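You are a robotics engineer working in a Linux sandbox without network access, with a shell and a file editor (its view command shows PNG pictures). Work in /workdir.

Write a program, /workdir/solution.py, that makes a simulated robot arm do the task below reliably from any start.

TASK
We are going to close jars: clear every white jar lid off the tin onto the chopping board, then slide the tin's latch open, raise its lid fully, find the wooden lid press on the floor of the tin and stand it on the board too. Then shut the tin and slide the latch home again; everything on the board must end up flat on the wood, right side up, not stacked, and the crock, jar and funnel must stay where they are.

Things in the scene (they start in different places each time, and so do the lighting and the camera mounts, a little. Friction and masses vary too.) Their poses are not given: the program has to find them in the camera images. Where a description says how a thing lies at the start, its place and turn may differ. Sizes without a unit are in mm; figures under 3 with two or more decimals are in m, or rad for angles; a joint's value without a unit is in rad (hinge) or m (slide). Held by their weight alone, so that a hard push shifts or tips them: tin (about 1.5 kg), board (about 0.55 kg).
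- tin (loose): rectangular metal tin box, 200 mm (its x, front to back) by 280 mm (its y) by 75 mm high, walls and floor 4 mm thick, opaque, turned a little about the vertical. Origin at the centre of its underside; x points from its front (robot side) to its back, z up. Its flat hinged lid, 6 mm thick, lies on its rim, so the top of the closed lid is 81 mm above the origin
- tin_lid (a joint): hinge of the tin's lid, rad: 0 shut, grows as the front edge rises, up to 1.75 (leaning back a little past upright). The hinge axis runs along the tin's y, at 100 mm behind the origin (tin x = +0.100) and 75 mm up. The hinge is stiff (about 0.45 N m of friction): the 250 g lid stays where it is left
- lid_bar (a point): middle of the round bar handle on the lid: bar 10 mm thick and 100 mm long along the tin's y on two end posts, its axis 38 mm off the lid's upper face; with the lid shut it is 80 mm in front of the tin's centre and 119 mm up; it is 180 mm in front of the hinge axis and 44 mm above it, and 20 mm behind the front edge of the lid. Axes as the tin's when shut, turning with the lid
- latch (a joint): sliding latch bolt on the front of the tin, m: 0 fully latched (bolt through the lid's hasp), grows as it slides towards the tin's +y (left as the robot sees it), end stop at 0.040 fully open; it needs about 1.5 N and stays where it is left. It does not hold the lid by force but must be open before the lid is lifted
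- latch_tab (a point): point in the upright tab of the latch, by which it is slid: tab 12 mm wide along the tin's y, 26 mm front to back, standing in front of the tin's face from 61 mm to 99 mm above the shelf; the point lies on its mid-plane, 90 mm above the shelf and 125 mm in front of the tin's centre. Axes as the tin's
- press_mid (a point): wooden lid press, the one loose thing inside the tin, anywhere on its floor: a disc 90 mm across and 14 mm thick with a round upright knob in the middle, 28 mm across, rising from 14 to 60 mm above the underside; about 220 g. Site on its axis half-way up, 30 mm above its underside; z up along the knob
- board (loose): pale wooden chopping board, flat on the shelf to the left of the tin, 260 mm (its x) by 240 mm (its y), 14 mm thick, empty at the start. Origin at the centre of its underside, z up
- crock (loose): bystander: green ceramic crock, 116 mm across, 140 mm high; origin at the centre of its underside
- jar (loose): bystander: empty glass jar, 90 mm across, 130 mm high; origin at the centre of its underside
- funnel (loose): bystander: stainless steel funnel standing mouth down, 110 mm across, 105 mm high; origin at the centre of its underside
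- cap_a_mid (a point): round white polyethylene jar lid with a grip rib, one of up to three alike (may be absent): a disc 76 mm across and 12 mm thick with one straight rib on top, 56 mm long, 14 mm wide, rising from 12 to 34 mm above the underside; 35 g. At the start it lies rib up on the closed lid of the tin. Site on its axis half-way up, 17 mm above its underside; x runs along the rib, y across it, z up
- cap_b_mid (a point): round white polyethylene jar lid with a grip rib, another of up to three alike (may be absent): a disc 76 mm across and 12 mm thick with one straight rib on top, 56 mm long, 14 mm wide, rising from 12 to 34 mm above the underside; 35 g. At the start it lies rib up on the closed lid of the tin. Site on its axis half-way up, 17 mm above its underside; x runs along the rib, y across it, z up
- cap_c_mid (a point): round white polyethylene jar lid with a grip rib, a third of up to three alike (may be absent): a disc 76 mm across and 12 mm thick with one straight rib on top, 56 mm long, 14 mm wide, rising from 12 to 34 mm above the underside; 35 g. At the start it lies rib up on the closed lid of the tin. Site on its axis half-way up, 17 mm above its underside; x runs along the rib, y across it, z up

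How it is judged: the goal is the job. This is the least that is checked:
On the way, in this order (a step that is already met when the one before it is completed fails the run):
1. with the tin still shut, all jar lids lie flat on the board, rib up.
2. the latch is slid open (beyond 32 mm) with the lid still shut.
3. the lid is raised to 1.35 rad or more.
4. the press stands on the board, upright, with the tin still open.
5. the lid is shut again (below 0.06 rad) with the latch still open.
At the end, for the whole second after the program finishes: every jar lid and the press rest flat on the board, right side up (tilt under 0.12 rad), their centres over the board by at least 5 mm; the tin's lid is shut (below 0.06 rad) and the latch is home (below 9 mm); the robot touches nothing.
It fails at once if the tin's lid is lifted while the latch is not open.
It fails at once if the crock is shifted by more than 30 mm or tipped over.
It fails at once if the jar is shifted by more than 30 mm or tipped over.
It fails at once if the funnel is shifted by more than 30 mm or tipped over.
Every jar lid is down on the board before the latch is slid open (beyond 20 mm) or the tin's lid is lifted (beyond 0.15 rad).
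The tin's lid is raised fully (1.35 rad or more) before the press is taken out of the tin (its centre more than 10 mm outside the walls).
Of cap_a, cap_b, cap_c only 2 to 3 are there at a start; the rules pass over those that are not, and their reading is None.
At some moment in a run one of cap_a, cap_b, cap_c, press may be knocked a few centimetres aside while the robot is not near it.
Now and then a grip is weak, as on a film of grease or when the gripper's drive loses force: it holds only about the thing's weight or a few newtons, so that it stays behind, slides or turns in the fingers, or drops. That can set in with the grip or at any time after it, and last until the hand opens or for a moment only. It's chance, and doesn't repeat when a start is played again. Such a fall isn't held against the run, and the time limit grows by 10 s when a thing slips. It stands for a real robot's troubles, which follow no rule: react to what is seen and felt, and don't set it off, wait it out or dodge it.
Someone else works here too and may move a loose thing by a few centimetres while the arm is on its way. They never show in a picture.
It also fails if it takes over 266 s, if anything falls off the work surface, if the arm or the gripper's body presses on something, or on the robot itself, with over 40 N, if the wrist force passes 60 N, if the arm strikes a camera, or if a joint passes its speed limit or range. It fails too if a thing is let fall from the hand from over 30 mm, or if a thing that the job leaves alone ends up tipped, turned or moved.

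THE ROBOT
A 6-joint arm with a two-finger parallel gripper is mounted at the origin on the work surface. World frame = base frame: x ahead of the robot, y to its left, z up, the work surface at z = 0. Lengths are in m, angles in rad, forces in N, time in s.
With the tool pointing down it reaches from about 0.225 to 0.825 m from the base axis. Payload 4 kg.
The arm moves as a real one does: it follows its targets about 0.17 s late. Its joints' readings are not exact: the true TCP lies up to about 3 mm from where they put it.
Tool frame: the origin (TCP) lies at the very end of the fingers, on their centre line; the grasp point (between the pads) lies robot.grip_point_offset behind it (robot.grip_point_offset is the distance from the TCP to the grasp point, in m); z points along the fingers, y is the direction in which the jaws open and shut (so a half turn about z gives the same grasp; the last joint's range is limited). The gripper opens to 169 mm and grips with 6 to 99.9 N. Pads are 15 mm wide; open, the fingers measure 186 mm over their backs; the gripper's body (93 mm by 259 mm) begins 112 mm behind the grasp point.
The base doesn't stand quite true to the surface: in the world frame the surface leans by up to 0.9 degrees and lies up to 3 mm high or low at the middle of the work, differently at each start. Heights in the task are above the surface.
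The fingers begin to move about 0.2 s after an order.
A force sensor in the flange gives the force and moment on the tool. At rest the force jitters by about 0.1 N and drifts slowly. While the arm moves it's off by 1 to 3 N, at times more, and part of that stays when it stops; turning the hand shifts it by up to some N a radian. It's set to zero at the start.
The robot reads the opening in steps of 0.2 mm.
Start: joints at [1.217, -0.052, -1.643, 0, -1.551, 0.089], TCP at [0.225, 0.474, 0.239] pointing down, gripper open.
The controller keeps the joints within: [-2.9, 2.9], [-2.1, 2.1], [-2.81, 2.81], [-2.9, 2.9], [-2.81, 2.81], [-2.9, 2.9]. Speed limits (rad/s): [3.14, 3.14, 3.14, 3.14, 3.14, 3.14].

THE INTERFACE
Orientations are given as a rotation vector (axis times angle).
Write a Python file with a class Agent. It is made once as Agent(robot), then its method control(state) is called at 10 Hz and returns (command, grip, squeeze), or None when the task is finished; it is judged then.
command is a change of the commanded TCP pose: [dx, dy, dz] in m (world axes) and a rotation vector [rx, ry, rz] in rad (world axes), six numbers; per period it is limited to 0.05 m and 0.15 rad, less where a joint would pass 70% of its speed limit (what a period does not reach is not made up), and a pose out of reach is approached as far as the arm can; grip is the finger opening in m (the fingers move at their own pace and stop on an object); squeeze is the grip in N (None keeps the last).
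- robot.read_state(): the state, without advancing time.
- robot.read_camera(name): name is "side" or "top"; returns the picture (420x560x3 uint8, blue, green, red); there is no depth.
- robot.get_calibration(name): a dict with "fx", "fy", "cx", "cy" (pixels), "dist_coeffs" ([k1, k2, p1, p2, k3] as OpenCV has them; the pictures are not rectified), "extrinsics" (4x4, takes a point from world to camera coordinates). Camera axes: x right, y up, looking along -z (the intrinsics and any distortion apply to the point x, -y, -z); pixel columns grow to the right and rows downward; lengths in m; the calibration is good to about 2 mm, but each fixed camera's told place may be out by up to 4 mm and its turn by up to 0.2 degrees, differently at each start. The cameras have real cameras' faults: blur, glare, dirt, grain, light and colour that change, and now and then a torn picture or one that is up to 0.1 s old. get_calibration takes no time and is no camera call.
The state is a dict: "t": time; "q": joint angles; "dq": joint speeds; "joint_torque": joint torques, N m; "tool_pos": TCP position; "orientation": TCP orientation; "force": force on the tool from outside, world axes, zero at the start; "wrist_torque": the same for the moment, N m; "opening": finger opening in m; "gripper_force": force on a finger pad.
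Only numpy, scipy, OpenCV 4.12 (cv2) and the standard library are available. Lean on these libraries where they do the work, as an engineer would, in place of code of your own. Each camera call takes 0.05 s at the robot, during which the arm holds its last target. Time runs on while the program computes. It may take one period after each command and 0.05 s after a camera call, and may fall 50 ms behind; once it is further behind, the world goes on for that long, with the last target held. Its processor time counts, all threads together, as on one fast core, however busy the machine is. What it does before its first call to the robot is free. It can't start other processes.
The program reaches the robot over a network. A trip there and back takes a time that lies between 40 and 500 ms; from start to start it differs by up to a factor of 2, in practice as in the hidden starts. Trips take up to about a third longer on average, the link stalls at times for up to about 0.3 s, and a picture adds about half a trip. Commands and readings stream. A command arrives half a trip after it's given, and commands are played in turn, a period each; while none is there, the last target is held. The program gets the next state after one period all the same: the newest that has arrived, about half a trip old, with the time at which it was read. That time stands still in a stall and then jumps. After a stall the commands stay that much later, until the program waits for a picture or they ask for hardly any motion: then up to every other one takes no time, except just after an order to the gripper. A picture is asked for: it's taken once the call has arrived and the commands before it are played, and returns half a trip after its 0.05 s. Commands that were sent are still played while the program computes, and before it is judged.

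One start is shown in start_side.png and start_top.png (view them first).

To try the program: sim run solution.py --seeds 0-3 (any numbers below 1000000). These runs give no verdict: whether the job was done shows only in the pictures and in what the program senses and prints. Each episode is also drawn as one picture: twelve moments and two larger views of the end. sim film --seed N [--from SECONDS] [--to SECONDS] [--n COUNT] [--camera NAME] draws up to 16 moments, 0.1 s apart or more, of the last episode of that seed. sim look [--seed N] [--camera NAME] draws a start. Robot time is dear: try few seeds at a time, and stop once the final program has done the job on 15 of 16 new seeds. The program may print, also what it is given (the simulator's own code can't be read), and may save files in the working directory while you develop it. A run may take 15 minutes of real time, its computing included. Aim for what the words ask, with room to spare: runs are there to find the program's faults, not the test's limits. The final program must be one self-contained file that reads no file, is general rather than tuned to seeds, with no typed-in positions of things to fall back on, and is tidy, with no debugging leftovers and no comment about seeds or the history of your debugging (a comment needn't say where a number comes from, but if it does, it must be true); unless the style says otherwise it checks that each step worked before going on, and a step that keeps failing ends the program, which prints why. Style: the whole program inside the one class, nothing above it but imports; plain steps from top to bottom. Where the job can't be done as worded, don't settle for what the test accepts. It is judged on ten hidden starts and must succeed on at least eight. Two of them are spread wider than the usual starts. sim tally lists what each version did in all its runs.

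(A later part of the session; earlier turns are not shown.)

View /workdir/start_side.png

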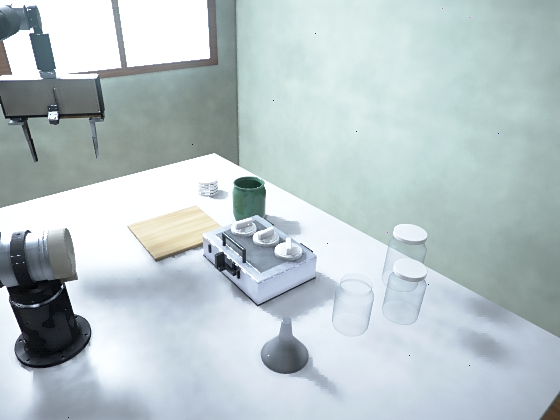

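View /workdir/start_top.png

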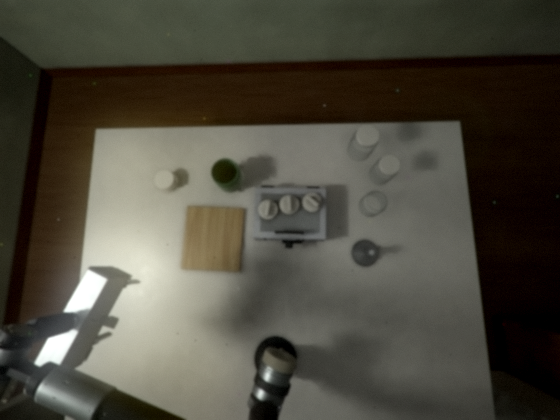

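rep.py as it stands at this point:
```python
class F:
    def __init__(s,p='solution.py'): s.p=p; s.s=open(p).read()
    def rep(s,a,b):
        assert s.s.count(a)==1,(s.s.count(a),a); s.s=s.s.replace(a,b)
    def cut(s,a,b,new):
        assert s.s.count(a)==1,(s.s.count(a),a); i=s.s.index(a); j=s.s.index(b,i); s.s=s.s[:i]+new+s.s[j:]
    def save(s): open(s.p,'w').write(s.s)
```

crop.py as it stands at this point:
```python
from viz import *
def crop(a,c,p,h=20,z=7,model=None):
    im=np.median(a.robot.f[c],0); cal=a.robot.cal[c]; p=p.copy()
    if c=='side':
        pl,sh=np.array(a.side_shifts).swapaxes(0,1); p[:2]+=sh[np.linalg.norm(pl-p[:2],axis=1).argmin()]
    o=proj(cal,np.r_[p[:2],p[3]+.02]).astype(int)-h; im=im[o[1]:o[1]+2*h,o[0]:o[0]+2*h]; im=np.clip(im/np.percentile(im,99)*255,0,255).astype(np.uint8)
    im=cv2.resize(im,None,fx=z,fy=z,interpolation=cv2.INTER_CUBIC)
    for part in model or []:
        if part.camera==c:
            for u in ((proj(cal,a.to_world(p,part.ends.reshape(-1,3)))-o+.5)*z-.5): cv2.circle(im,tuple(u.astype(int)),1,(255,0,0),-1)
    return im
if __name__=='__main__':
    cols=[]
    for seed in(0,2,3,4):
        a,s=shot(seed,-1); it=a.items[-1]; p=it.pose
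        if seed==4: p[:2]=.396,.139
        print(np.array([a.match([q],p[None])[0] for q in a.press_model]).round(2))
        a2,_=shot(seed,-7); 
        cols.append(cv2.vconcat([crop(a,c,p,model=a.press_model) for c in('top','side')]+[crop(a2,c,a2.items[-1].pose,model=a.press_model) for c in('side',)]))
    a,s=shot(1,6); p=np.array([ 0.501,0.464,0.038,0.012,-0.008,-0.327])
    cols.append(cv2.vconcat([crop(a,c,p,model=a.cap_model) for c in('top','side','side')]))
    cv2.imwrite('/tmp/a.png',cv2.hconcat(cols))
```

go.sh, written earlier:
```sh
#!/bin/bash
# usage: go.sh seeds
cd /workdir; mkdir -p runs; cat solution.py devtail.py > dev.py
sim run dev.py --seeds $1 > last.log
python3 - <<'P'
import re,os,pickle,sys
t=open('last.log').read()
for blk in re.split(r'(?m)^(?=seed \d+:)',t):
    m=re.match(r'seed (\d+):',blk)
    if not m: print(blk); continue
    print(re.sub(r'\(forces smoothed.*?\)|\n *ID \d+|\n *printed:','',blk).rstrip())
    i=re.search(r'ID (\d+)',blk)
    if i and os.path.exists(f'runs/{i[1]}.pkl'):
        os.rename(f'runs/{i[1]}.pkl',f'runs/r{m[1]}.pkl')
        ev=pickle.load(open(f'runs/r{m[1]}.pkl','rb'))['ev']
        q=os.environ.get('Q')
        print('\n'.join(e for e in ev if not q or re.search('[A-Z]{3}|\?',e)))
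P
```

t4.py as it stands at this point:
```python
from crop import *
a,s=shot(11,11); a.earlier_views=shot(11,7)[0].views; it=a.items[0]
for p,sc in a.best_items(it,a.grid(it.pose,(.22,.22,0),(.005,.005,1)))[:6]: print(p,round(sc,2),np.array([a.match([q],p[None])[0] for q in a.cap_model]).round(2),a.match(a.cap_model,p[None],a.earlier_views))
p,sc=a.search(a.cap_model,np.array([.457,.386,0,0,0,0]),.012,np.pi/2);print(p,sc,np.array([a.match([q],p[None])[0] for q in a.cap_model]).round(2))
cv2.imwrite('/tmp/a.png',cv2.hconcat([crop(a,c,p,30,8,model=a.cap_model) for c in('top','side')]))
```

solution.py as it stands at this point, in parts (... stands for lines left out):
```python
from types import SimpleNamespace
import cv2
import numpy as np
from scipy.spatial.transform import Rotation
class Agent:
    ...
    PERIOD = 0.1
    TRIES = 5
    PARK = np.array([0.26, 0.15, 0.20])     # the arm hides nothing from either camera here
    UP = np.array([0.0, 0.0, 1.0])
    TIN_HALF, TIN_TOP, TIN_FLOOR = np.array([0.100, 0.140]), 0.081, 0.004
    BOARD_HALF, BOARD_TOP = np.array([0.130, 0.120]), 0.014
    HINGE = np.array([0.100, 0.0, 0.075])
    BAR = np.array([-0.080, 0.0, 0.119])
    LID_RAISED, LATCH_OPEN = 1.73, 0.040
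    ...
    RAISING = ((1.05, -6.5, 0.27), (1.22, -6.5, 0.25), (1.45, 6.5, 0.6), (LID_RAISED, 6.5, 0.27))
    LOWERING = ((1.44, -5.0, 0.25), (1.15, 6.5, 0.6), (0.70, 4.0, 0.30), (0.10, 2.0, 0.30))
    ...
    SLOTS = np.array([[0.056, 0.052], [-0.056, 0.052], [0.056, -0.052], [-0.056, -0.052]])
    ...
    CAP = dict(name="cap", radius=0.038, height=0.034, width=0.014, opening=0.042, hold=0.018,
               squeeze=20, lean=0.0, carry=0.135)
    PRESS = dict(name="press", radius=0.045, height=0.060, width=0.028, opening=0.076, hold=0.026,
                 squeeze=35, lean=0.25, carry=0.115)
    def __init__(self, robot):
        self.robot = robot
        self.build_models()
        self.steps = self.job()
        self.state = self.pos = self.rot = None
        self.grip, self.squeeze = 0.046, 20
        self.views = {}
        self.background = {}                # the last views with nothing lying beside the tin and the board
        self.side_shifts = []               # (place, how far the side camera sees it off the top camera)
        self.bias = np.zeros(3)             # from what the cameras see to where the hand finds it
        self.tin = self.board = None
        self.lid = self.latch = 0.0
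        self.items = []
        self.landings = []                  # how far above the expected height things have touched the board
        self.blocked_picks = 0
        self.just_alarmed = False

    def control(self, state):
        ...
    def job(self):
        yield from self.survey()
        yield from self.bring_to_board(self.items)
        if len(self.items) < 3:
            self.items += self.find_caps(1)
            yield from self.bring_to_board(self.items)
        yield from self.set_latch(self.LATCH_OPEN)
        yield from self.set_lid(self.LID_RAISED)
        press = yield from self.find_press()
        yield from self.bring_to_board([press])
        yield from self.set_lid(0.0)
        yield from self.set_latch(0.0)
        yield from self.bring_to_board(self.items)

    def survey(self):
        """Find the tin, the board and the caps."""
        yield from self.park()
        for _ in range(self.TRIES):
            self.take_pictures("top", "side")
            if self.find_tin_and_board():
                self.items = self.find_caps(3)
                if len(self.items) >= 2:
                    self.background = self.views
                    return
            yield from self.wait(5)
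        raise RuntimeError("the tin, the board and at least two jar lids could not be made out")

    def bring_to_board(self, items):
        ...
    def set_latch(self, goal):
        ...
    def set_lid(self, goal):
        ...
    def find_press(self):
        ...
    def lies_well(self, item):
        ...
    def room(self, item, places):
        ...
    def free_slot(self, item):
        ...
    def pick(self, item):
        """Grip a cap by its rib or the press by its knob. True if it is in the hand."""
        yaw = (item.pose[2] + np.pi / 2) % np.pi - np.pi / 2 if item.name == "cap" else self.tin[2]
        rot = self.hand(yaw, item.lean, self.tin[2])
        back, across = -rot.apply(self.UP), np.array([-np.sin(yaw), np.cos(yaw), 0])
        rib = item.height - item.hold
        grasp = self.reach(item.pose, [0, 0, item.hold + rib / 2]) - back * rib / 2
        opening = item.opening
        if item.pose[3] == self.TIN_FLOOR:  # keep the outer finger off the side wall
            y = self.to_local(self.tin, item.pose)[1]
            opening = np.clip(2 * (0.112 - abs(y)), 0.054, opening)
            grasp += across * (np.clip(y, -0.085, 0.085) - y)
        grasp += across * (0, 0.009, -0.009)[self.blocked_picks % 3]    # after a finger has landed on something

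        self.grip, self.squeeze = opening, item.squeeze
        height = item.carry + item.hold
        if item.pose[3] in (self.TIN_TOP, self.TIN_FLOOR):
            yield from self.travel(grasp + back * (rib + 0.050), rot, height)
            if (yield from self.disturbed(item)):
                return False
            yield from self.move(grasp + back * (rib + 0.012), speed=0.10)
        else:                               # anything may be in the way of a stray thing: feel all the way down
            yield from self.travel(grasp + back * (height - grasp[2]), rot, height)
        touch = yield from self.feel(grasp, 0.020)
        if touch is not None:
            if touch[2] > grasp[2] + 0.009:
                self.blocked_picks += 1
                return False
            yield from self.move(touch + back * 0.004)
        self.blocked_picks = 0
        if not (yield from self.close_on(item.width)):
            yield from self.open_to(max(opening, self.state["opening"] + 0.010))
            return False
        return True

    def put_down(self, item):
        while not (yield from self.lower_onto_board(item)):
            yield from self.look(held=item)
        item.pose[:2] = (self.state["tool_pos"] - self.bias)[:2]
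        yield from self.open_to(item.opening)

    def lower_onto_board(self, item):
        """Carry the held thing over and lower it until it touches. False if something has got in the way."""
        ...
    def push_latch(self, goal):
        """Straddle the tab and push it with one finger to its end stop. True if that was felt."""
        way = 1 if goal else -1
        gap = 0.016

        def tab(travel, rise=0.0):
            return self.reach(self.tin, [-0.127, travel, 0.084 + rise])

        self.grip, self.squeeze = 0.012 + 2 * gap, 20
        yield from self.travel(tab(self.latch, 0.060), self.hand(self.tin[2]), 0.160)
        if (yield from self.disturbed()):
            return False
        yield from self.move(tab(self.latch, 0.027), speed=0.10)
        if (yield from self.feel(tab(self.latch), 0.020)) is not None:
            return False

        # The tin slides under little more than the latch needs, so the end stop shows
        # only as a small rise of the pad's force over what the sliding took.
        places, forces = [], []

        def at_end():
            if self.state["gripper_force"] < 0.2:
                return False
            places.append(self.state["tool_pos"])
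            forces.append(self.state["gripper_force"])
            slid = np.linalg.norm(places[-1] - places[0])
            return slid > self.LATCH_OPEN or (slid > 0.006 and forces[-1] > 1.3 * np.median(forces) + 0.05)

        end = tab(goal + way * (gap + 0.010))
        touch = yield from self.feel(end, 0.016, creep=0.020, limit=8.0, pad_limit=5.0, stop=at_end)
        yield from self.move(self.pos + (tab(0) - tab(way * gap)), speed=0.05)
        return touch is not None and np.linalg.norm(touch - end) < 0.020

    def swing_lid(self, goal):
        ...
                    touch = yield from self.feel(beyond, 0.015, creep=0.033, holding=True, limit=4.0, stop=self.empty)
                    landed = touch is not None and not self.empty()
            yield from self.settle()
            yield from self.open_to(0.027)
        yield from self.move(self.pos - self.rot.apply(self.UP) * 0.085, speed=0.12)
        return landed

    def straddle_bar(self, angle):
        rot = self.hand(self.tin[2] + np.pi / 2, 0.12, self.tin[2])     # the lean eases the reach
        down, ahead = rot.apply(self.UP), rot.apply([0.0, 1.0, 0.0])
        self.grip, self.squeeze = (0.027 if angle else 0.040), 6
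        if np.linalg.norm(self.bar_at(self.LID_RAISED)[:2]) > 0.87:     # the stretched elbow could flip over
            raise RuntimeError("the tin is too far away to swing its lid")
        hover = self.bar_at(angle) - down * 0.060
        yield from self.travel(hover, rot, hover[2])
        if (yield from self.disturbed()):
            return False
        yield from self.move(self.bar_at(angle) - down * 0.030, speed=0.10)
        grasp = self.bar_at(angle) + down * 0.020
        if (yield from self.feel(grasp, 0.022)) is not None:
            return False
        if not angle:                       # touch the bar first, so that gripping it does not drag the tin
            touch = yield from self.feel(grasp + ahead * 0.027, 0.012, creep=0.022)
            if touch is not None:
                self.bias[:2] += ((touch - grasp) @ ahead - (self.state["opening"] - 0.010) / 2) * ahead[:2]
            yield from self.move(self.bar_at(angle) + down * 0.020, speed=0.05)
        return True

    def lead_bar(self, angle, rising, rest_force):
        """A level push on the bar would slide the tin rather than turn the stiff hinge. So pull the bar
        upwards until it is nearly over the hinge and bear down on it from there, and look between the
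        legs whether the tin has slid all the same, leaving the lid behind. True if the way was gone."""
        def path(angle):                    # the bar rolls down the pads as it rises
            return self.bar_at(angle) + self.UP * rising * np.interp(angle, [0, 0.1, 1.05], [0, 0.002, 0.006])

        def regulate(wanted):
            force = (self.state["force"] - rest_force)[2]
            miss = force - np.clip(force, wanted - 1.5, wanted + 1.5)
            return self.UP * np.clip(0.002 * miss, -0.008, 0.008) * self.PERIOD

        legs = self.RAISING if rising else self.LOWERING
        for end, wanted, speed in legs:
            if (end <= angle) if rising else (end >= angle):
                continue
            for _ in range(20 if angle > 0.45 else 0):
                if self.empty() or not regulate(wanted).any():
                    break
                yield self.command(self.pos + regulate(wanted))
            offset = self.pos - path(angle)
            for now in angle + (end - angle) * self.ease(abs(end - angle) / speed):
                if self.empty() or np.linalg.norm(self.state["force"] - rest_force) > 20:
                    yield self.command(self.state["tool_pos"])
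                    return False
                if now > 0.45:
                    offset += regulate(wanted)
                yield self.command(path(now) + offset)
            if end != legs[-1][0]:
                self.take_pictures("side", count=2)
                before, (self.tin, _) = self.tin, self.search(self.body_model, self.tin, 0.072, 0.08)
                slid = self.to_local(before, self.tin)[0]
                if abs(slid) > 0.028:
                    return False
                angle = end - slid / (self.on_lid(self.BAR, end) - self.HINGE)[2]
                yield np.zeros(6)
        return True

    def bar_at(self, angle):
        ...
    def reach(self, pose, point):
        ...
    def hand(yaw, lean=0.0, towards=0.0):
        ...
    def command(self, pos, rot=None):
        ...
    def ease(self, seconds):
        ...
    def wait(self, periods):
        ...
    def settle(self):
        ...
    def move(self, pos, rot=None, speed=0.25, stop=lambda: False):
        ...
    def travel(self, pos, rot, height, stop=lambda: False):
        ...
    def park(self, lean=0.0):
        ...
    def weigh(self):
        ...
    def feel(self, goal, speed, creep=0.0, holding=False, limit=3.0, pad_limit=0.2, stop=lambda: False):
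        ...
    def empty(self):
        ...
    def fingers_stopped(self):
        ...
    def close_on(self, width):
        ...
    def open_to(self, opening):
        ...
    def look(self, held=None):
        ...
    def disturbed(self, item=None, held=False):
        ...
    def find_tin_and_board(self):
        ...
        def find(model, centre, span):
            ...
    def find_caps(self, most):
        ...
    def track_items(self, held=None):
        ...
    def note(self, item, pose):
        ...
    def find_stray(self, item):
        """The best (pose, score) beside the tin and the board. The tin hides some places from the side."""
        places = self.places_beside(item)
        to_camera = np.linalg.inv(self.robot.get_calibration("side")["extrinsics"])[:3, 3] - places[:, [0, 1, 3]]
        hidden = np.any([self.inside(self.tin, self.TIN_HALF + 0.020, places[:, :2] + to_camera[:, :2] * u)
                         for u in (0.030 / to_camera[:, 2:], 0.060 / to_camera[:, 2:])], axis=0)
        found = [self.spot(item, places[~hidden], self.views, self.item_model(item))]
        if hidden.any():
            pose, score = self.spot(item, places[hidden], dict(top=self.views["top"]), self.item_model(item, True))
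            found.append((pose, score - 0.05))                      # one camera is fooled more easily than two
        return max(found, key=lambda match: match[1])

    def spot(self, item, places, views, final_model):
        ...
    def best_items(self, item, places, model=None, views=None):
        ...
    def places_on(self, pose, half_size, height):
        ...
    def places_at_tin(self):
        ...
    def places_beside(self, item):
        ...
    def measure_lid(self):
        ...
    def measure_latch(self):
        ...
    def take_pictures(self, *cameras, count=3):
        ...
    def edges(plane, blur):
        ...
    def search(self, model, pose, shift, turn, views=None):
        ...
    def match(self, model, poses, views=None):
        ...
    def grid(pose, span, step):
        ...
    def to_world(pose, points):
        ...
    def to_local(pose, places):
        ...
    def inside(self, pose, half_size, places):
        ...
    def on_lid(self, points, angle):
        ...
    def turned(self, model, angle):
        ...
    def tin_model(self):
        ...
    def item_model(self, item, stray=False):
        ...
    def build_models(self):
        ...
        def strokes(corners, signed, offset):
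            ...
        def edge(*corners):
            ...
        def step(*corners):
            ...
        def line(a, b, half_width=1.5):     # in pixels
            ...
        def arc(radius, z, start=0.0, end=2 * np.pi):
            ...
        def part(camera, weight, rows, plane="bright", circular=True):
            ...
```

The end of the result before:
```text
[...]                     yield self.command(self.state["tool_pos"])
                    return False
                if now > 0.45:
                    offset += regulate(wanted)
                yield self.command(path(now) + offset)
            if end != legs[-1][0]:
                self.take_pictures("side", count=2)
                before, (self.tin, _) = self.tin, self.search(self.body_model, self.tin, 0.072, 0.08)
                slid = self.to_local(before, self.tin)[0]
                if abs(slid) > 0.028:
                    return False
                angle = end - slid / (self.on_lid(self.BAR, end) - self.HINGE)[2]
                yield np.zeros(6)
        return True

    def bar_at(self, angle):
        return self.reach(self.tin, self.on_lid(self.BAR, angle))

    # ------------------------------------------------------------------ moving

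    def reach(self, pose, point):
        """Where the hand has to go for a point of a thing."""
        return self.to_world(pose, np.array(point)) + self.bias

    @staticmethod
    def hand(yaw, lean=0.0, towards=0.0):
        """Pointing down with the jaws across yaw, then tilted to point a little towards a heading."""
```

```bash
cd /workdir && python3 - <<'EOF'
from rep import F
f=F()
f.rep('''            yield from self.open_to(max(opening, self.state["opening"] + 0.010))
            return False
''','''            yield from self.open_to(max(opening, self.state["opening"] + 0.010))
            return False
        under_bar = self.BAR[0] + item.radius + 0.012 - self.to_local(self.tin, item.pose)[0]
        if item.pose[3] == self.TIN_TOP and under_bar > 0:      # lifted from here, it would take the lid along
            clear = self.reach(self.tin, [under_bar, 0, 0.003]) - self.reach(self.tin, [0, 0, 0])
            yield from self.move(self.pos + clear, speed=0.05)
''')
f.rep("np.linalg.norm(touch - end) < 0.020","np.linalg.norm(touch - end) < 0.024")
f.rep("True if the way was gone.","True if it got to the end.")
f.rep("        self.blocked_picks = 0\n        self.just_alarmed = False\n\n    def control","        self.blocked_picks = 0              # in a row\n        self.just_alarmed = False\n\n    def control")
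f.rep("""        if len(self.items) < 3:
""","""        if len(self.items) < 3:             # in case a third one was overlooked
""")
f.rep('''    def put_down(self, item):
''','''    def put_down(self, item):
        """Set the held thing on the board and let go. If it is lost on the way, note where that was."""
''')
f.rep('''    def straddle_bar(self, angle):
''','''    def straddle_bar(self, angle):
        """Lower the open fingers round the bar. True if nothing was in the way."""
''')
f.rep("self.item_model(item, True))","self.item_model(item, stray=True))")
f.rep('''            pose, score = self.spot(item, places[hidden], dict(top=self.views["top"]), self.item_model(item, stray=True))
''','''            from_top = dict(top=self.views["top"])
            pose, score = self.spot(item, places[hidden], from_top, self.item_model(item, stray=True))
''')
f.save()
EOF
awk 'length>120' solution.py; sed -n 350,660p solution.py
```

```text
    def hand(yaw, lean=0.0, towards=0.0):
        """Pointing down with the jaws across yaw, then tilted to point a little towards a heading."""
        tilt = Rotation.from_rotvec(lean * np.array([np.sin(towards), -np.cos(towards), 0]))
        return tilt * Rotation.from_euler("xz", [np.pi, yaw])

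    def command(self, pos, rot=None):
        rot = self.rot if rot is None else rot
        change = np.r_[pos - self.pos, (rot * self.rot.inv()).as_rotvec()]
        self.pos, self.rot = pos, rot
        return change

    def ease(self, seconds):
        """Fractions of a way, one per period, starting and ending gently."""
        u = np.linspace(0, 1, int(seconds / self.PERIOD) + 4)[1:]
        return u * u * (3 - 2 * u)

    def wait(self, periods):
        for _ in range(periods):
            yield np.zeros(6)

    def settle(self):
        """Wait for the arm to catch up with its target."""
        for waited in range(20):
            yield np.zeros(6)
            near = np.linalg.norm(self.state["tool_pos"] - self.pos) < 0.003
            if abs(self.state["dq"]).max() < 0.03 and (near or waited > 8):
                return

    def move(self, pos, rot=None, speed=0.25, stop=lambda: False):
        start_pos, start_rot = self.pos, self.rot
        turn = np.zeros(3) if rot is None else (rot * start_rot.inv()).as_rotvec()
        for u in self.ease(max(np.linalg.norm(pos - start_pos) / speed, np.linalg.norm(turn) / 0.8)):
            if stop():
                return
            yield self.command(start_pos + (pos - start_pos) * u, Rotation.from_rotvec(turn * u) * start_rot)

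    def travel(self, pos, rot, height, stop=lambda: False):
        """Up to the given height at least, across, and down."""
        height = max(height, pos[2])
        if self.pos[2] < height - 0.005:
            yield from self.move(np.r_[self.pos[:2], height], speed=0.16, stop=stop)
        yield from self.move(np.r_[pos[:2], height], rot, stop=stop)
        if pos[2] < height - 0.005:
            yield from self.move(pos, speed=0.18, stop=stop)

    def park(self, lean=0.0):
        """Withdraw out of the cameras' way and take the target from the arm's readings anew."""
        if self.pos is not None:
            height = max(self.PARK[2], self.pos[2])
        else:
            self.pos, self.rot = self.state["tool_pos"], Rotation.from_rotvec(self.state["orientation"])
            height = self.pos[2]
        yield from self.travel(np.r_[self.PARK[:2], height], self.hand(0.0, lean), height)
        yield from self.settle()

    def weigh(self):
        """The wrist force at rest; the sensor drifts, so every touch is measured from a fresh one."""
        yield from self.settle()
        forces = [self.state["force"]]
        for _ in range(2):
            yield np.zeros(6)
            forces.append(self.state["force"])
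        return np.mean(forces, axis=0)

    def feel(self, goal, speed, creep=0.0, holding=False, limit=3.0, pad_limit=0.2, stop=lambda: False):
        """Move slowly to a goal, slower still within creep of it. On a touch, give way and return its place."""
        rest_force = yield from self.weigh()
        way = (goal - self.pos) / np.linalg.norm(goal - self.pos)
        arriving = 0
        while arriving < 12:
            force = self.state["force"] - rest_force
            if (-force @ way > limit or np.linalg.norm(force) > 3 * limit or stop()
                    or (not holding and self.state["gripper_force"] > pad_limit)):
                touch = self.state["tool_pos"]
                yield self.command(self.pos + way * ((touch - self.pos) @ way))
                return touch
            left = (goal - self.pos) @ way
            step = min(left, (speed if left > creep else 0.006) * self.PERIOD)
            if left < 1e-6:
                arriving += 4 if (goal - self.state["tool_pos"]) @ way < 0.002 else 1
            yield self.command(self.pos + way * step)
        return None

    def empty(self):
        """The gripping fingers have shut on nothing."""
        return self.state["opening"] < 0.005

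    def fingers_stopped(self):
        openings = [self.state["opening"]]
        while len(openings) < 8 or (np.ptp(openings[-3:]) > 0.0005 and len(openings) < 25):
            yield np.zeros(6)
            openings.append(self.state["opening"])

    def close_on(self, width):
        """Grip. True if the fingers stop at this width and press about as hard as ordered."""
        self.grip = 0.0
        yield from self.fingers_stopped()
        return -0.002 < self.state["opening"] - width < 0.005 and self.state["gripper_force"] > self.squeeze / 2

    def open_to(self, opening):
        self.grip = opening
        yield from self.fingers_stopped()

    # ------------------------------------------------------------------ seeing

    def look(self, held=None):
        """Park, and find everything again near where it was."""
        yield from self.park(held.lean if held else 0.0)
        self.pos, self.rot = self.state["tool_pos"], Rotation.from_rotvec(self.state["orientation"])
        self.take_pictures("top", "side")
        self.tin, _ = self.search(self.body_model, self.tin, 0.10, 0.24)
        self.lid = self.measure_lid()
        self.tin, _ = self.search(self.tin_model(), self.tin, 0.012, 0.04)
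        self.lid = self.measure_lid()
        self.latch = self.measure_latch()
        self.board, _ = self.search(self.board_model, self.board, 0.06, 0.24)
        self.track_items(held)
        yield np.zeros(6)

    def disturbed(self, item=None, held=False):
        """A last glance from the side, where the hand hides little: has anything below it been moved?"""
        if self.just_alarmed:               # both cameras have had a proper look since
            self.just_alarmed = False
            return False
        yield from self.settle()
        self.take_pictures("side", count=2)
        if held:
            items = [other for other in self.items if other is not item and self.lies_well(other)
                     and item.name == "cap"]                        # the press would hide them
            things = [(self.board_model, self.board, 0.16)]
        else:
            items = [item] if item else []
            things = [(self.tin_model(), self.tin, 0.16)]
        for model, pose, turn in things + [(self.item_model(other), other.pose, 0.5) for other in items]:
            found, best = self.search(model, pose, 0.048, turn)
            _, there = self.search(model, pose, 0.002, 0.02)
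            if np.linalg.norm(found[:2] - pose[:2]) > 0.012 and best > there + 0.10:
                self.just_alarmed = True
        yield np.zeros(6)
        return self.just_alarmed

    def find_tin_and_board(self):
        """Search the arm's reach from the top, then tie the side camera to the top one at both things."""
        self.side_shifts, shifts = [], []

        def find(model, centre, span):
            top, side = ([part for part in model if part.camera == name] for name in ("top", "side"))
            poses = self.grid(centre, span, (0.008, 0.008, 0.08))
            pose, score = self.search(top, poses[self.match(top, poses).argmax()], 0.008, 0.08)
            from_side, _ = self.search(side, pose, 0.024, 0.04)
            shifts.append((pose[:2], (from_side - pose)[:2]))
            return pose, score

        self.tin, tin_score = find(self.tin_model(), np.array([0.55, 0, 0, 0, 0, 0]), (0.22, 0.40, 0.48))
        left = self.tin + [0, 0.40, 0, 0, 0, 0]
        self.board, board_score = find(self.board_model, left, (0.22, 0.20, 0.56))
        self.side_shifts = shifts
        self.latch = self.measure_latch()
        return min(tin_score, board_score) > 0.2

    def find_caps(self, most):
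        """The caps on the shut lid."""
        matches = self.best_items(SimpleNamespace(**self.CAP), self.places_at_tin())[:most]
        return [SimpleNamespace(**self.CAP, pose=pose, seen=True) for pose, score in matches if score > 0.34]

    def track_items(self, held=None):
        """Find the caps and the press again: at the tin or on the board, else beside where they were last."""
        on_board = self.places_on(self.board, self.BOARD_HALF, self.BOARD_TOP)
        missing = []
        for name in ("cap", "press"):
            items = [item for item in self.items if item.name == name and item is not held]
            if items:
                at_tin = self.places_at_tin() if name == "cap" or self.lid > 0.3 else on_board[:0]
                matches = self.best_items(items[0], np.vstack([at_tin, on_board]))
                for pose in [pose for pose, score in matches[:len(items)] if score > 0.32]:
                    item = min(items, key=lambda item: np.linalg.norm(item.pose[:2] - pose[:2]))
                    self.note(item, pose)
                    items = [other for other in items if other is not item]
                missing += items
        for item in missing:
            pose, score = self.find_stray(item)
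            item.seen = score > 0.15
            if item.seen:
                item.pose = pose
        if not missing:
            self.background = self.views

    def note(self, item, pose):
        """Take a match as the item's pose. Shadows pull a match off the dark press, so go by the cue that
        they spoil least: its colour in the tin, its disc seen from the side on the board."""
        if item.name == "press":
            pose, _ = self.search(self.press_colour if pose[3] == self.TIN_FLOOR else self.press_disc, pose, 0.016, 0)
        item.pose, item.seen = pose, True

    def find_stray(self, item):
        """The best (pose, score) beside the tin and the board. The tin hides some places from the side."""
        places = self.places_beside(item)
        to_camera = np.linalg.inv(self.robot.get_calibration("side")["extrinsics"])[:3, 3] - places[:, [0, 1, 3]]
        hidden = np.any([self.inside(self.tin, self.TIN_HALF + 0.020, places[:, :2] + to_camera[:, :2] * u)
                         for u in (0.030 / to_camera[:, 2:], 0.060 / to_camera[:, 2:])], axis=0)
        found = [self.spot(item, places[~hidden], self.views, self.item_model(item))]
        if hidden.any():
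            from_top = dict(top=self.views["top"])
            pose, score = self.spot(item, places[hidden], from_top, self.item_model(item, stray=True))
            found.append((pose, score - 0.05))                      # one camera is fooled more easily than two
        return max(found, key=lambda match: match[1])

    def spot(self, item, places, views, final_model):
        """White on white is faint: spot the thing with its shadow among the edges that the background
        does not have, then tell it from the shadow."""
        news = {camera: dict(view, **{plane: view[plane] - self.background[camera][plane]
                                      for plane in ("bright", "warm")}) for camera, view in views.items()}
        model = self.item_model(item, stray=True)
        matches = [(pose, min(score, self.match(model, pose[None], views)[0]))
                   for pose, score in self.best_items(item, places, model, news)]
        spot, score = max(matches, key=lambda match: match[1])
        near = places[np.linalg.norm(places[:, :2] - spot[:2], axis=1) < 0.030]
        poses = np.vstack([near + [0, 0, turn, 0, 0, 0] for turn in spot[2] + np.arange(-0.4, 0.41, 0.1)])
        return poses[self.match(final_model, poses, views).argmax()], score

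    def best_items(self, item, places, model=None, views=None):
        """The likeliest (pose, score) matches of a cap or the press among these places, best first."""
        model = model or self.item_model(item)
        scores = self.match([part for part in model if part.circular], places, views)
        matches = []
        for _ in range(10):
            place = places[scores.argmax()]
            matches.append(self.search(model, place, 0.004, np.pi / 2 if item.name == "cap" else 0, views))
            scores[np.linalg.norm(places[:, :2] - place[:2], axis=1) < 0.05] = -1
        return sorted(matches, key=lambda match: -match[1])

    def places_on(self, pose, half_size, height):
        places = self.grid(np.r_[pose[:2], 0, height, 0, 0], (0.18, 0.18, 0), (0.004, 0.004, 1))
        return places[self.inside(pose, half_size, places)]

    def places_at_tin(self):
        return self.places_on(self.tin, self.TIN_HALF, self.TIN_TOP if self.lid < 0.3 else self.TIN_FLOOR)

    def places_beside(self, item):
        """Free places around the item's last one: on the work surface, or leaning on the board's edge."""
        places = self.grid(np.r_[item.pose[:2], 0, 0, 0, 0], (0.20, 0.20, 0), (0.004, 0.004, 1))
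        places = places[~self.inside(self.board, self.BOARD_HALF + 0.001, places)
                        & ~self.inside(self.tin, self.TIN_HALF + item.radius + 0.004, places)
                        & (self.room(item, places) > -0.020)]
        on_edge = np.clip(self.to_local(self.board, places), -self.BOARD_HALF, self.BOARD_HALF)
        inward = self.to_world(self.board, np.c_[on_edge, places[:, 3]])[:, :2] - places[:, :2]
        off = np.linalg.norm(inward, axis=1, keepdims=True)
        slope = np.where(off < item.radius, self.BOARD_TOP / (item.radius + off), 0)
        places[:, 3:] = np.c_[slope * item.radius, slope * inward / off]
        return places

    def measure_lid(self):
        angles = np.arange(-0.03, 1.76, 0.01)
        scores = []
        for angle in angles:
            bar, outline = (self.match(self.turned(model, angle), self.tin[None])[0]
                            for model in (self.bar_model, self.outline_model))
            scores.append(bar + outline * np.interp(angle, [0.15, 0.45], [0, 1]))   # else it matches the rim
        return max(0.0, angles[np.argmax(scores)])

    def measure_latch(self):
        travels = np.arange(-0.010, 0.051, 0.001)
        poses = np.tile(self.tin, (len(travels), 1))
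        poses[:, :2] = self.to_world(self.tin, np.outer(travels, [0, 1, 0]))[:, :2]
        return travels[self.match(self.tab_model, poses).argmax()]

    def take_pictures(self, *cameras, count=3):
        """Keep, per camera, the projection and the directions of the edges in brightness and in warmth."""
        self.views = {}
        for camera in cameras:
            c = self.robot.get_calibration(camera)
            lens = np.array([[c["fx"], 0, c["cx"]], [0, c["fy"], c["cy"]], [0, 0, 1]])
            picture = np.median([self.robot.read_camera(camera) for _ in range(count)], axis=0)
            blue, green, red = cv2.split(cv2.undistort(np.float32(picture), lens, c["dist_coeffs"]) + 12)
            self.views[camera] = dict(projection=np.float32(lens @ np.diag([1, -1, -1]) @ c["extrinsics"][:3]),
                                      bright=self.edges(np.log(blue + green), 0.7),
                                      warm=self.edges(np.log(red / blue), 1.0))

    @staticmethod
    def edges(plane, blur):
        """The gradient, its length levelled off so that faint and harsh edges count about alike."""
        plane = cv2.GaussianBlur(plane, (0, 0), blur)
        dx, dy = cv2.Sobel(plane, -1, 1, 0, scale=0.25), cv2.Sobel(plane, -1, 0, 1, scale=0.25)
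        length = cv2.magnitude(dx, dy) + 0.06
        return cv2.merge([dx / length, dy / length])

    def search(self, model, pose, shift, turn, views=None):
        """The best pose within a shift and a turn of this one, and its score, from coarse to fine."""
        span = np.array([shift, shift, turn])
        step = np.array([0.004, 0.004, max(0.04, turn / 6 if turn < 1 else 0.1)])
        for _ in range(4):
            poses = self.grid(pose, span, step)
            scores = self.match(model, poses, views)
            pose, span, step = poses[scores.argmax()], np.minimum(span, step), step / 2
        return pose, scores.max()

    def match(self, model, poses, views=None):
        """How well the pictures' edges run along a model's strokes at each pose: 1 at best, about 0 by chance."""
        if len(poses) > 4000:
            batches = np.array_split(poses, len(poses) // 2000)
            return np.concatenate([self.match(model, batch, views) for batch in batches])
        views = views or self.views
        parts = [part for part in model if part.camera in views]
        total = 0
        for part in parts:
            view, seen_at = views[part.camera], poses.astype(np.float32)
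            if part.camera == "side" and self.side_shifts:
                places, shifts = np.array(self.side_shifts).swapaxes(0, 1)
                seen_at[:, :2] += shifts[np.linalg.norm(poses[:, None, :2] - places, axis=2).argmin(axis=1)]
            a, b = (cv2.perspectiveTransform(self.to_world(seen_at[:, None], ends), view["projection"])
                    for ends in part.ends)
```

```bash
cd /workdir && python3 - <<'EOF'
from rep import F
f=F()
f.rep('''        """Withdraw out of the cameras' way and take the target from the arm's readings anew."""
        if self.pos is not None:
            height = max(self.PARK[2], self.pos[2])
        else:
            self.pos, self.rot = self.state["tool_pos"], Rotation.from_rotvec(self.state["orientation"])
            height = self.pos[2]
        yield from self.travel(np.r_[self.PARK[:2], height], self.hand(0.0, lean), height)
        yield from self.settle()
''','''        """Withdraw out of the cameras' way."""
        height = max(self.PARK[2], self.pos[2])
        yield from self.travel(np.r_[self.PARK[:2], height], self.hand(0.0, lean), height)
        yield from self.settle()

    def read_pose(self):
        """Take the target from the readings of the arm at rest, so that commands cut short do not add up."""
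        self.pos, self.rot = self.state["tool_pos"], Rotation.from_rotvec(self.state["orientation"])
''')
f.rep('''        yield from self.park(held.lean if held else 0.0)
        self.pos, self.rot = self.state["tool_pos"], Rotation.from_rotvec(self.state["orientation"])
''','''        yield from self.park(held.lean if held else 0.0)
        self.read_pose()
''')
f.rep('''        """Find the tin, the board and the caps."""
''','''        """Find the tin, the board and the caps."""
        self.read_pose()
''')
f.save()
EOF
cat > ends.py <<'EOF'
import sys,glob,cv2,os
rows=[]
for s in sys.argv[1:]:
    p=max(glob.glob(f'pics/film_*_{s}.png'),key=os.path.getmtime); im=cv2.imread(p)
    top=cv2.resize(im[835:1000,110:400],None,fx=2.2,fy=2.2,interpolation=cv2.INTER_CUBIC); side=cv2.resize(im[820:985,750:1090],None,fx=2.2,fy=2.2,interpolation=cv2.INTER_CUBIC)
    r=cv2.hconcat([top,side]); cv2.putText(r,s,(5,25),0,.9,(0,0,255),2); rows.append(r)
cv2.imwrite('/tmp/a.png',cv2.vconcat(rows))
EOF
md5sum solution.py; sim run solution.py --seeds 100-103 | sed 's/(forces smoothed[^)]*)//'; python3 ends.py 100 101 102 103
```

View /tmp/a.png

```text
a696e42027f73272d5e0387e02925dce  solution.py
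seed 100: ran (188.23 s, 5.41 s of it while the program computed)
  peaks : {'wrist_N': 12.79, 'joint_speed': 0.53}; upsets: ['press knocked at 6.5 s']
  printed:
    Done.
seed 101: ran (171.42 s, 4.98 s of it while the program computed)
  peaks : {'wrist_N': 12.26, 'joint_speed': 0.57}; upsets: ['cap_a knocked at 24.4 s']
  printed:
    Done.
seed 102: ran (162.06 s, 5.17 s of it while the program computed)
  peaks : {'wrist_N': 12.51, 'joint_speed': 0.53}; upsets: ['board was moved 26 mm at 12.1 s', 'cap_b knocked at 28.3 s']
  printed:
    Done.
seed 103: ran (68.38 s, 7.44 s of it while the program computed)
  peaks : {'wrist_N': 12.06, 'joint_speed': 0.26}; upsets: ['board was moved 18 mm at 11.8 s', 'cap_c knocked at 18.8 s']
  printed:
    Stopped: a cap could not be found.
seed 100 drawn, picture: /workdir/pics/film_88_100.png
seed 101 drawn, picture: /workdir/pics/film_88_101.png
seed 102 drawn, picture: /workdir/pics/film_88_102.png
seed 103 drawn, picture: /workdir/pics/film_88_103.png
4 run
```

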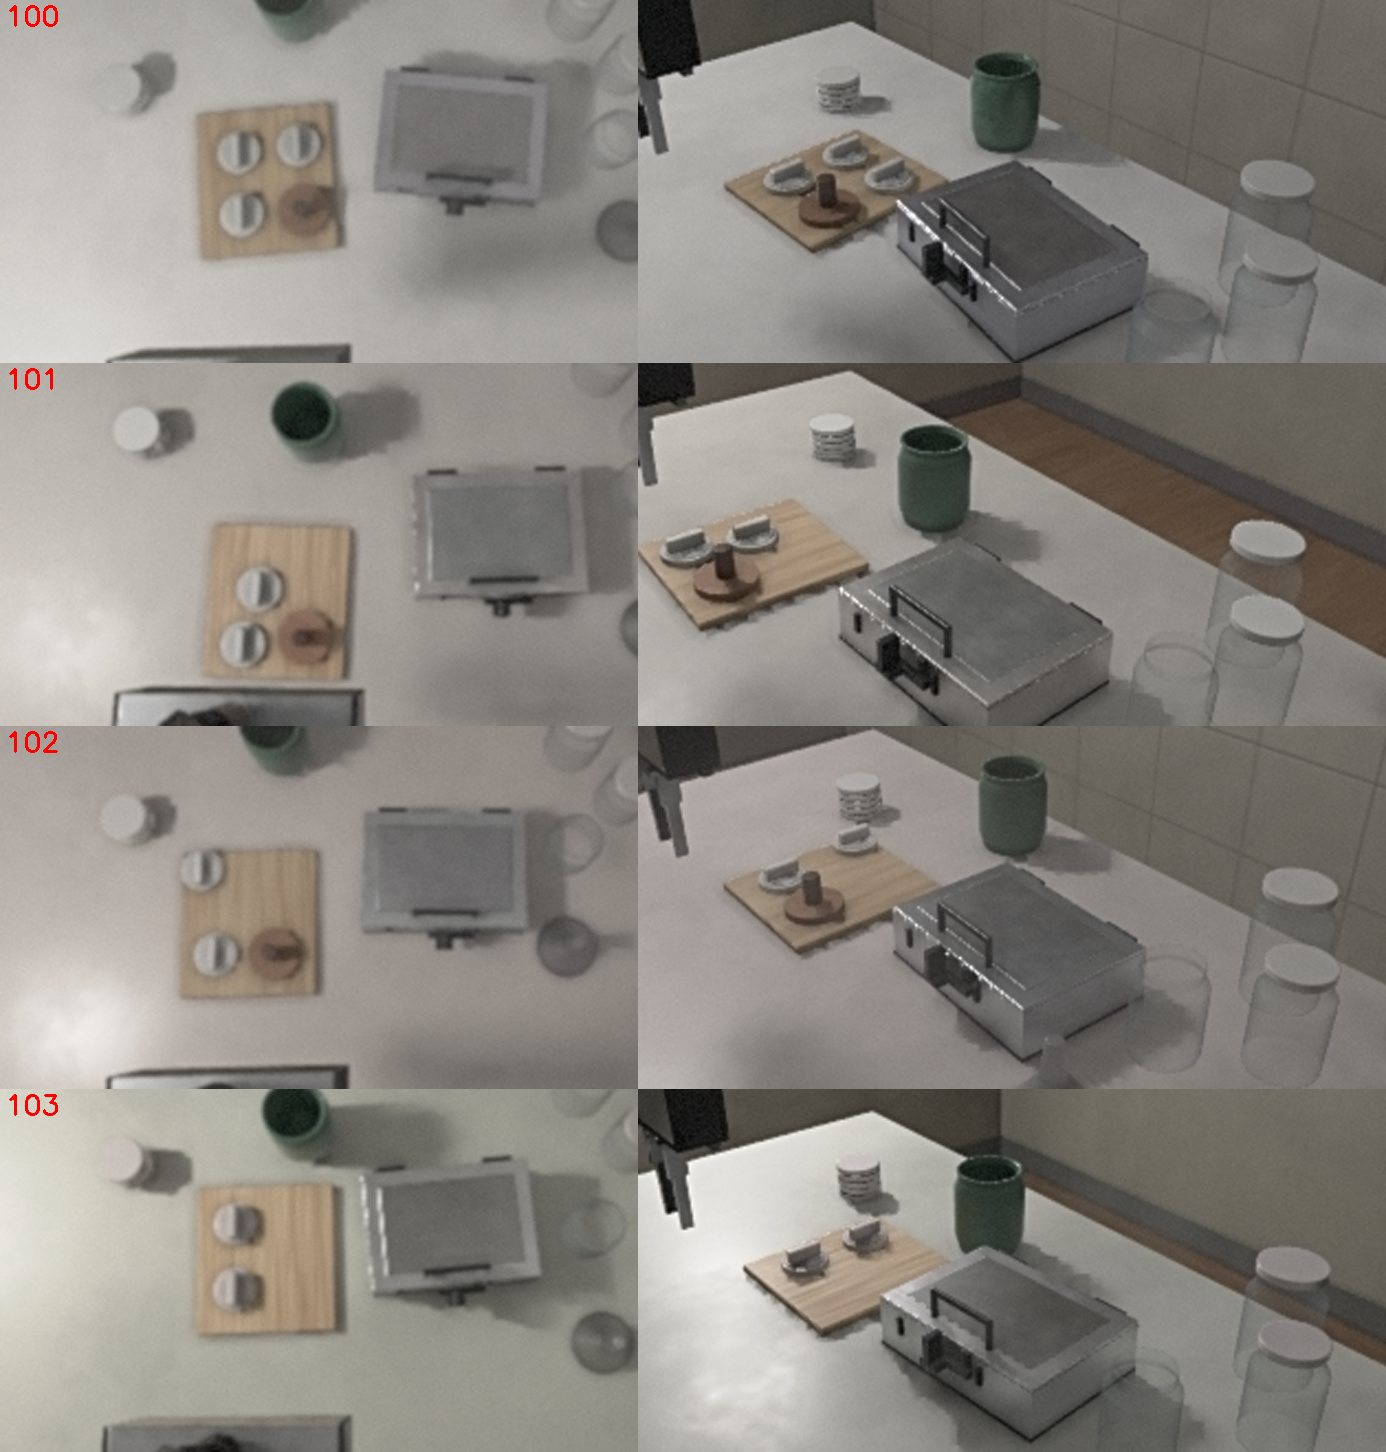

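View /workdir/pics/film_88_103.png

```bash
cd /workdir && ./go.sh 103
```

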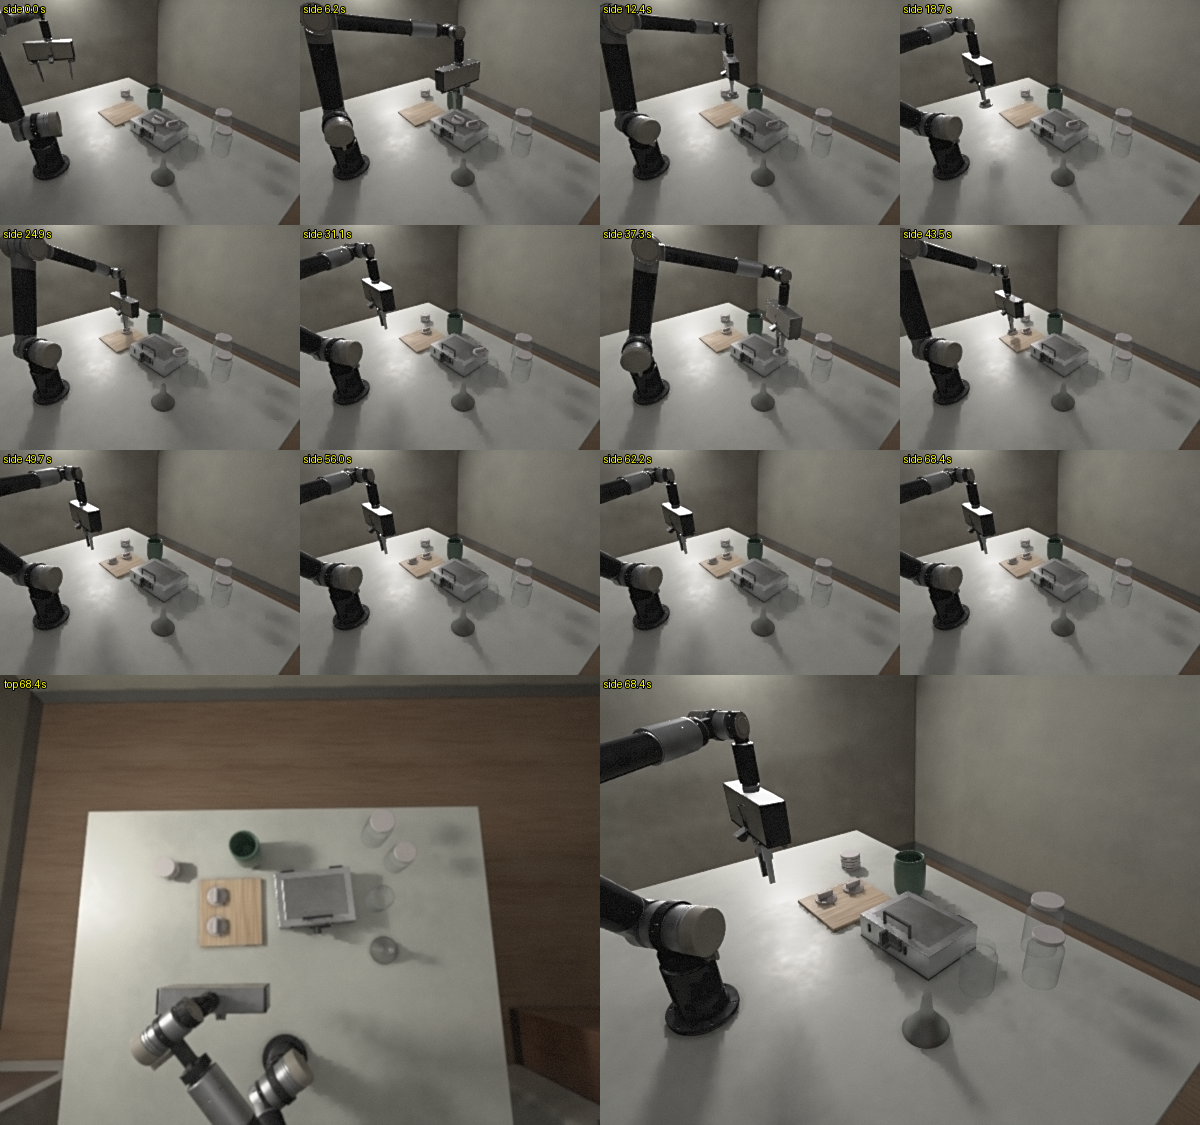

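```text

seed 103: ran (78.56 s, 6.84 s of it while the program computed)
  peaks : {'wrist_N': 6.51, 'joint_speed': 0.26}; upsets: ['board was moved 18 mm at 11.8 s', 'cap_c knocked at 18.8 s']
    Stopped: a cap could not be found.
seed 103 drawn, picture: /workdir/pics/film_89_103.png
1 run
2.0 survey 0 tin (574 -113 4 0) board (529 221 2 0) lid 0.00 latch 4 c(574 -106 -86 81) c(609 -190 -20 81)
10.2   grip 13.8 19.9N 
14.3 DISTURBED 2
19.2 look 3 tin (574 -113 5 0) board (529 203 1 0) lid 0.00 latch 5 c(574 -106 -86 81) c(610 -190 -19 81)
25.2   touch look from goal [-0.9 -0.4 12.8] op 13.8
30.8 look 5 tin (574 -113 5 0) board (529 202 1 0) lid 0.00 latch 5 c(591 264 -11 14) c(620 -233 -17 81)
37.8   grip 14.0 1.5N BAD
38.6 PICK FAILED
43.8 look 7 tin (574 -113 5 0) board (529 202 1 0) lid 0.00 latch 5 c(591 264 -12 14) c(620 -230 -21 81)
50.8   grip 13.8 19.7N 
59.0   touch put from goal [-0.1  0.3 11.3] op 13.8
64.3 look 10 tin (574 -113 5 0) board (529 202 1 0) lid 0.00 latch 5 c(591 264 -10 14) c(472 253 -21 81)?
66.5 look 11 tin (574 -113 5 0) board (529 202 1 0) lid 0.00 latch 5 c(591 264 -12 14) c(472 253 -21 81)?
68.6 look 12 tin (574 -113 5 0) board (529 202 1 0) lid 0.00 latch 5 c(591 264 -10 14) c(472 253 -21 81)?
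70.7 look 13 tin (574 -113 5 0) board (529 202 1 0) lid 0.00 latch 5 c(591 264 -11 14) c(472 253 -21 81)?
72.8 look 14 tin (574 -113 5 0) board (529 202 1 0) lid 0.00 latch 5 c(592 264 -10 14) c(472 253 -21 81)?
75.1 look 15 tin (574 -113 5 0) board (529 202 1 0) lid 0.00 latch 5 c(591 264 -10 14) c(472 253 -21 81)?
77.2 look 16 tin (574 -113 5 0) board (529 201 1 0) lid 0.00 latch 5 c(591 264 -10 14) c(472 253 -21 81)?
```

```bash
cd /workdir && cat > t13.py <<'EOF'
from crop import *
a,s=shot(103,10); it=a.items[0]
on=a.places_on(a.board,a.BOARD_HALF,a.BOARD_TOP); tiles=[]
for p,sc in a.best_items(it,np.vstack([a.places_at_tin(),on]))[:5]:
    print((p[:4]*1e3).round(),round(sc,2),np.array([a.match([m],p[None])[0] for m in a.cap_model]).round(2))
    tiles.append(cv2.vconcat([crop(a,c,p,model=a.cap_model[:2]) for c in('top','side')]))
print(a.side_shifts)
for q in ([.591,.264],[.472,.253]):
  for c in('top','side'):
    p,sc=a.search([m for m in a.cap_model if m.camera==c],np.r_[q,0,.014,0,0],.03,.4); print(c,(p[:3]*1e3).round(),sc)
cv2.imwrite('/tmp/a.png',cv2.hconcat(tiles))
EOF
python3 t13.py
```

View /tmp/a.png

```text
[ 591.  264. -175.   14.] 0.34 [0.2  0.37 0.45 0.42 0.38]
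[477. 263.   0.  14.] 0.31 [0.28 0.25 0.5  0.34 0.22]
[ 516. -214. -700.   81.] 0.22 [0.33 0.19 0.21 0.14 0.04]
[ 678. -128. 1400.   81.] 0.22 [0.17 0.25 0.19 0.4  0.04]
[618.  31. 138.  81.] 0.21 [0.25 0.14 0.49 0.02 0.11]
[(array([ 0.574, -0.113]), array([-0.005,  0.004])), (array([0.529, 0.221]), array([-0.006,  0.003]))]
top [591. 265.   0.] 0.3104807
side [ 581.  241. -408.] 0.43929967
top [ 478.  266. -117.] 0.36611053
side [ 469.  242. -133.] 0.35105962
```

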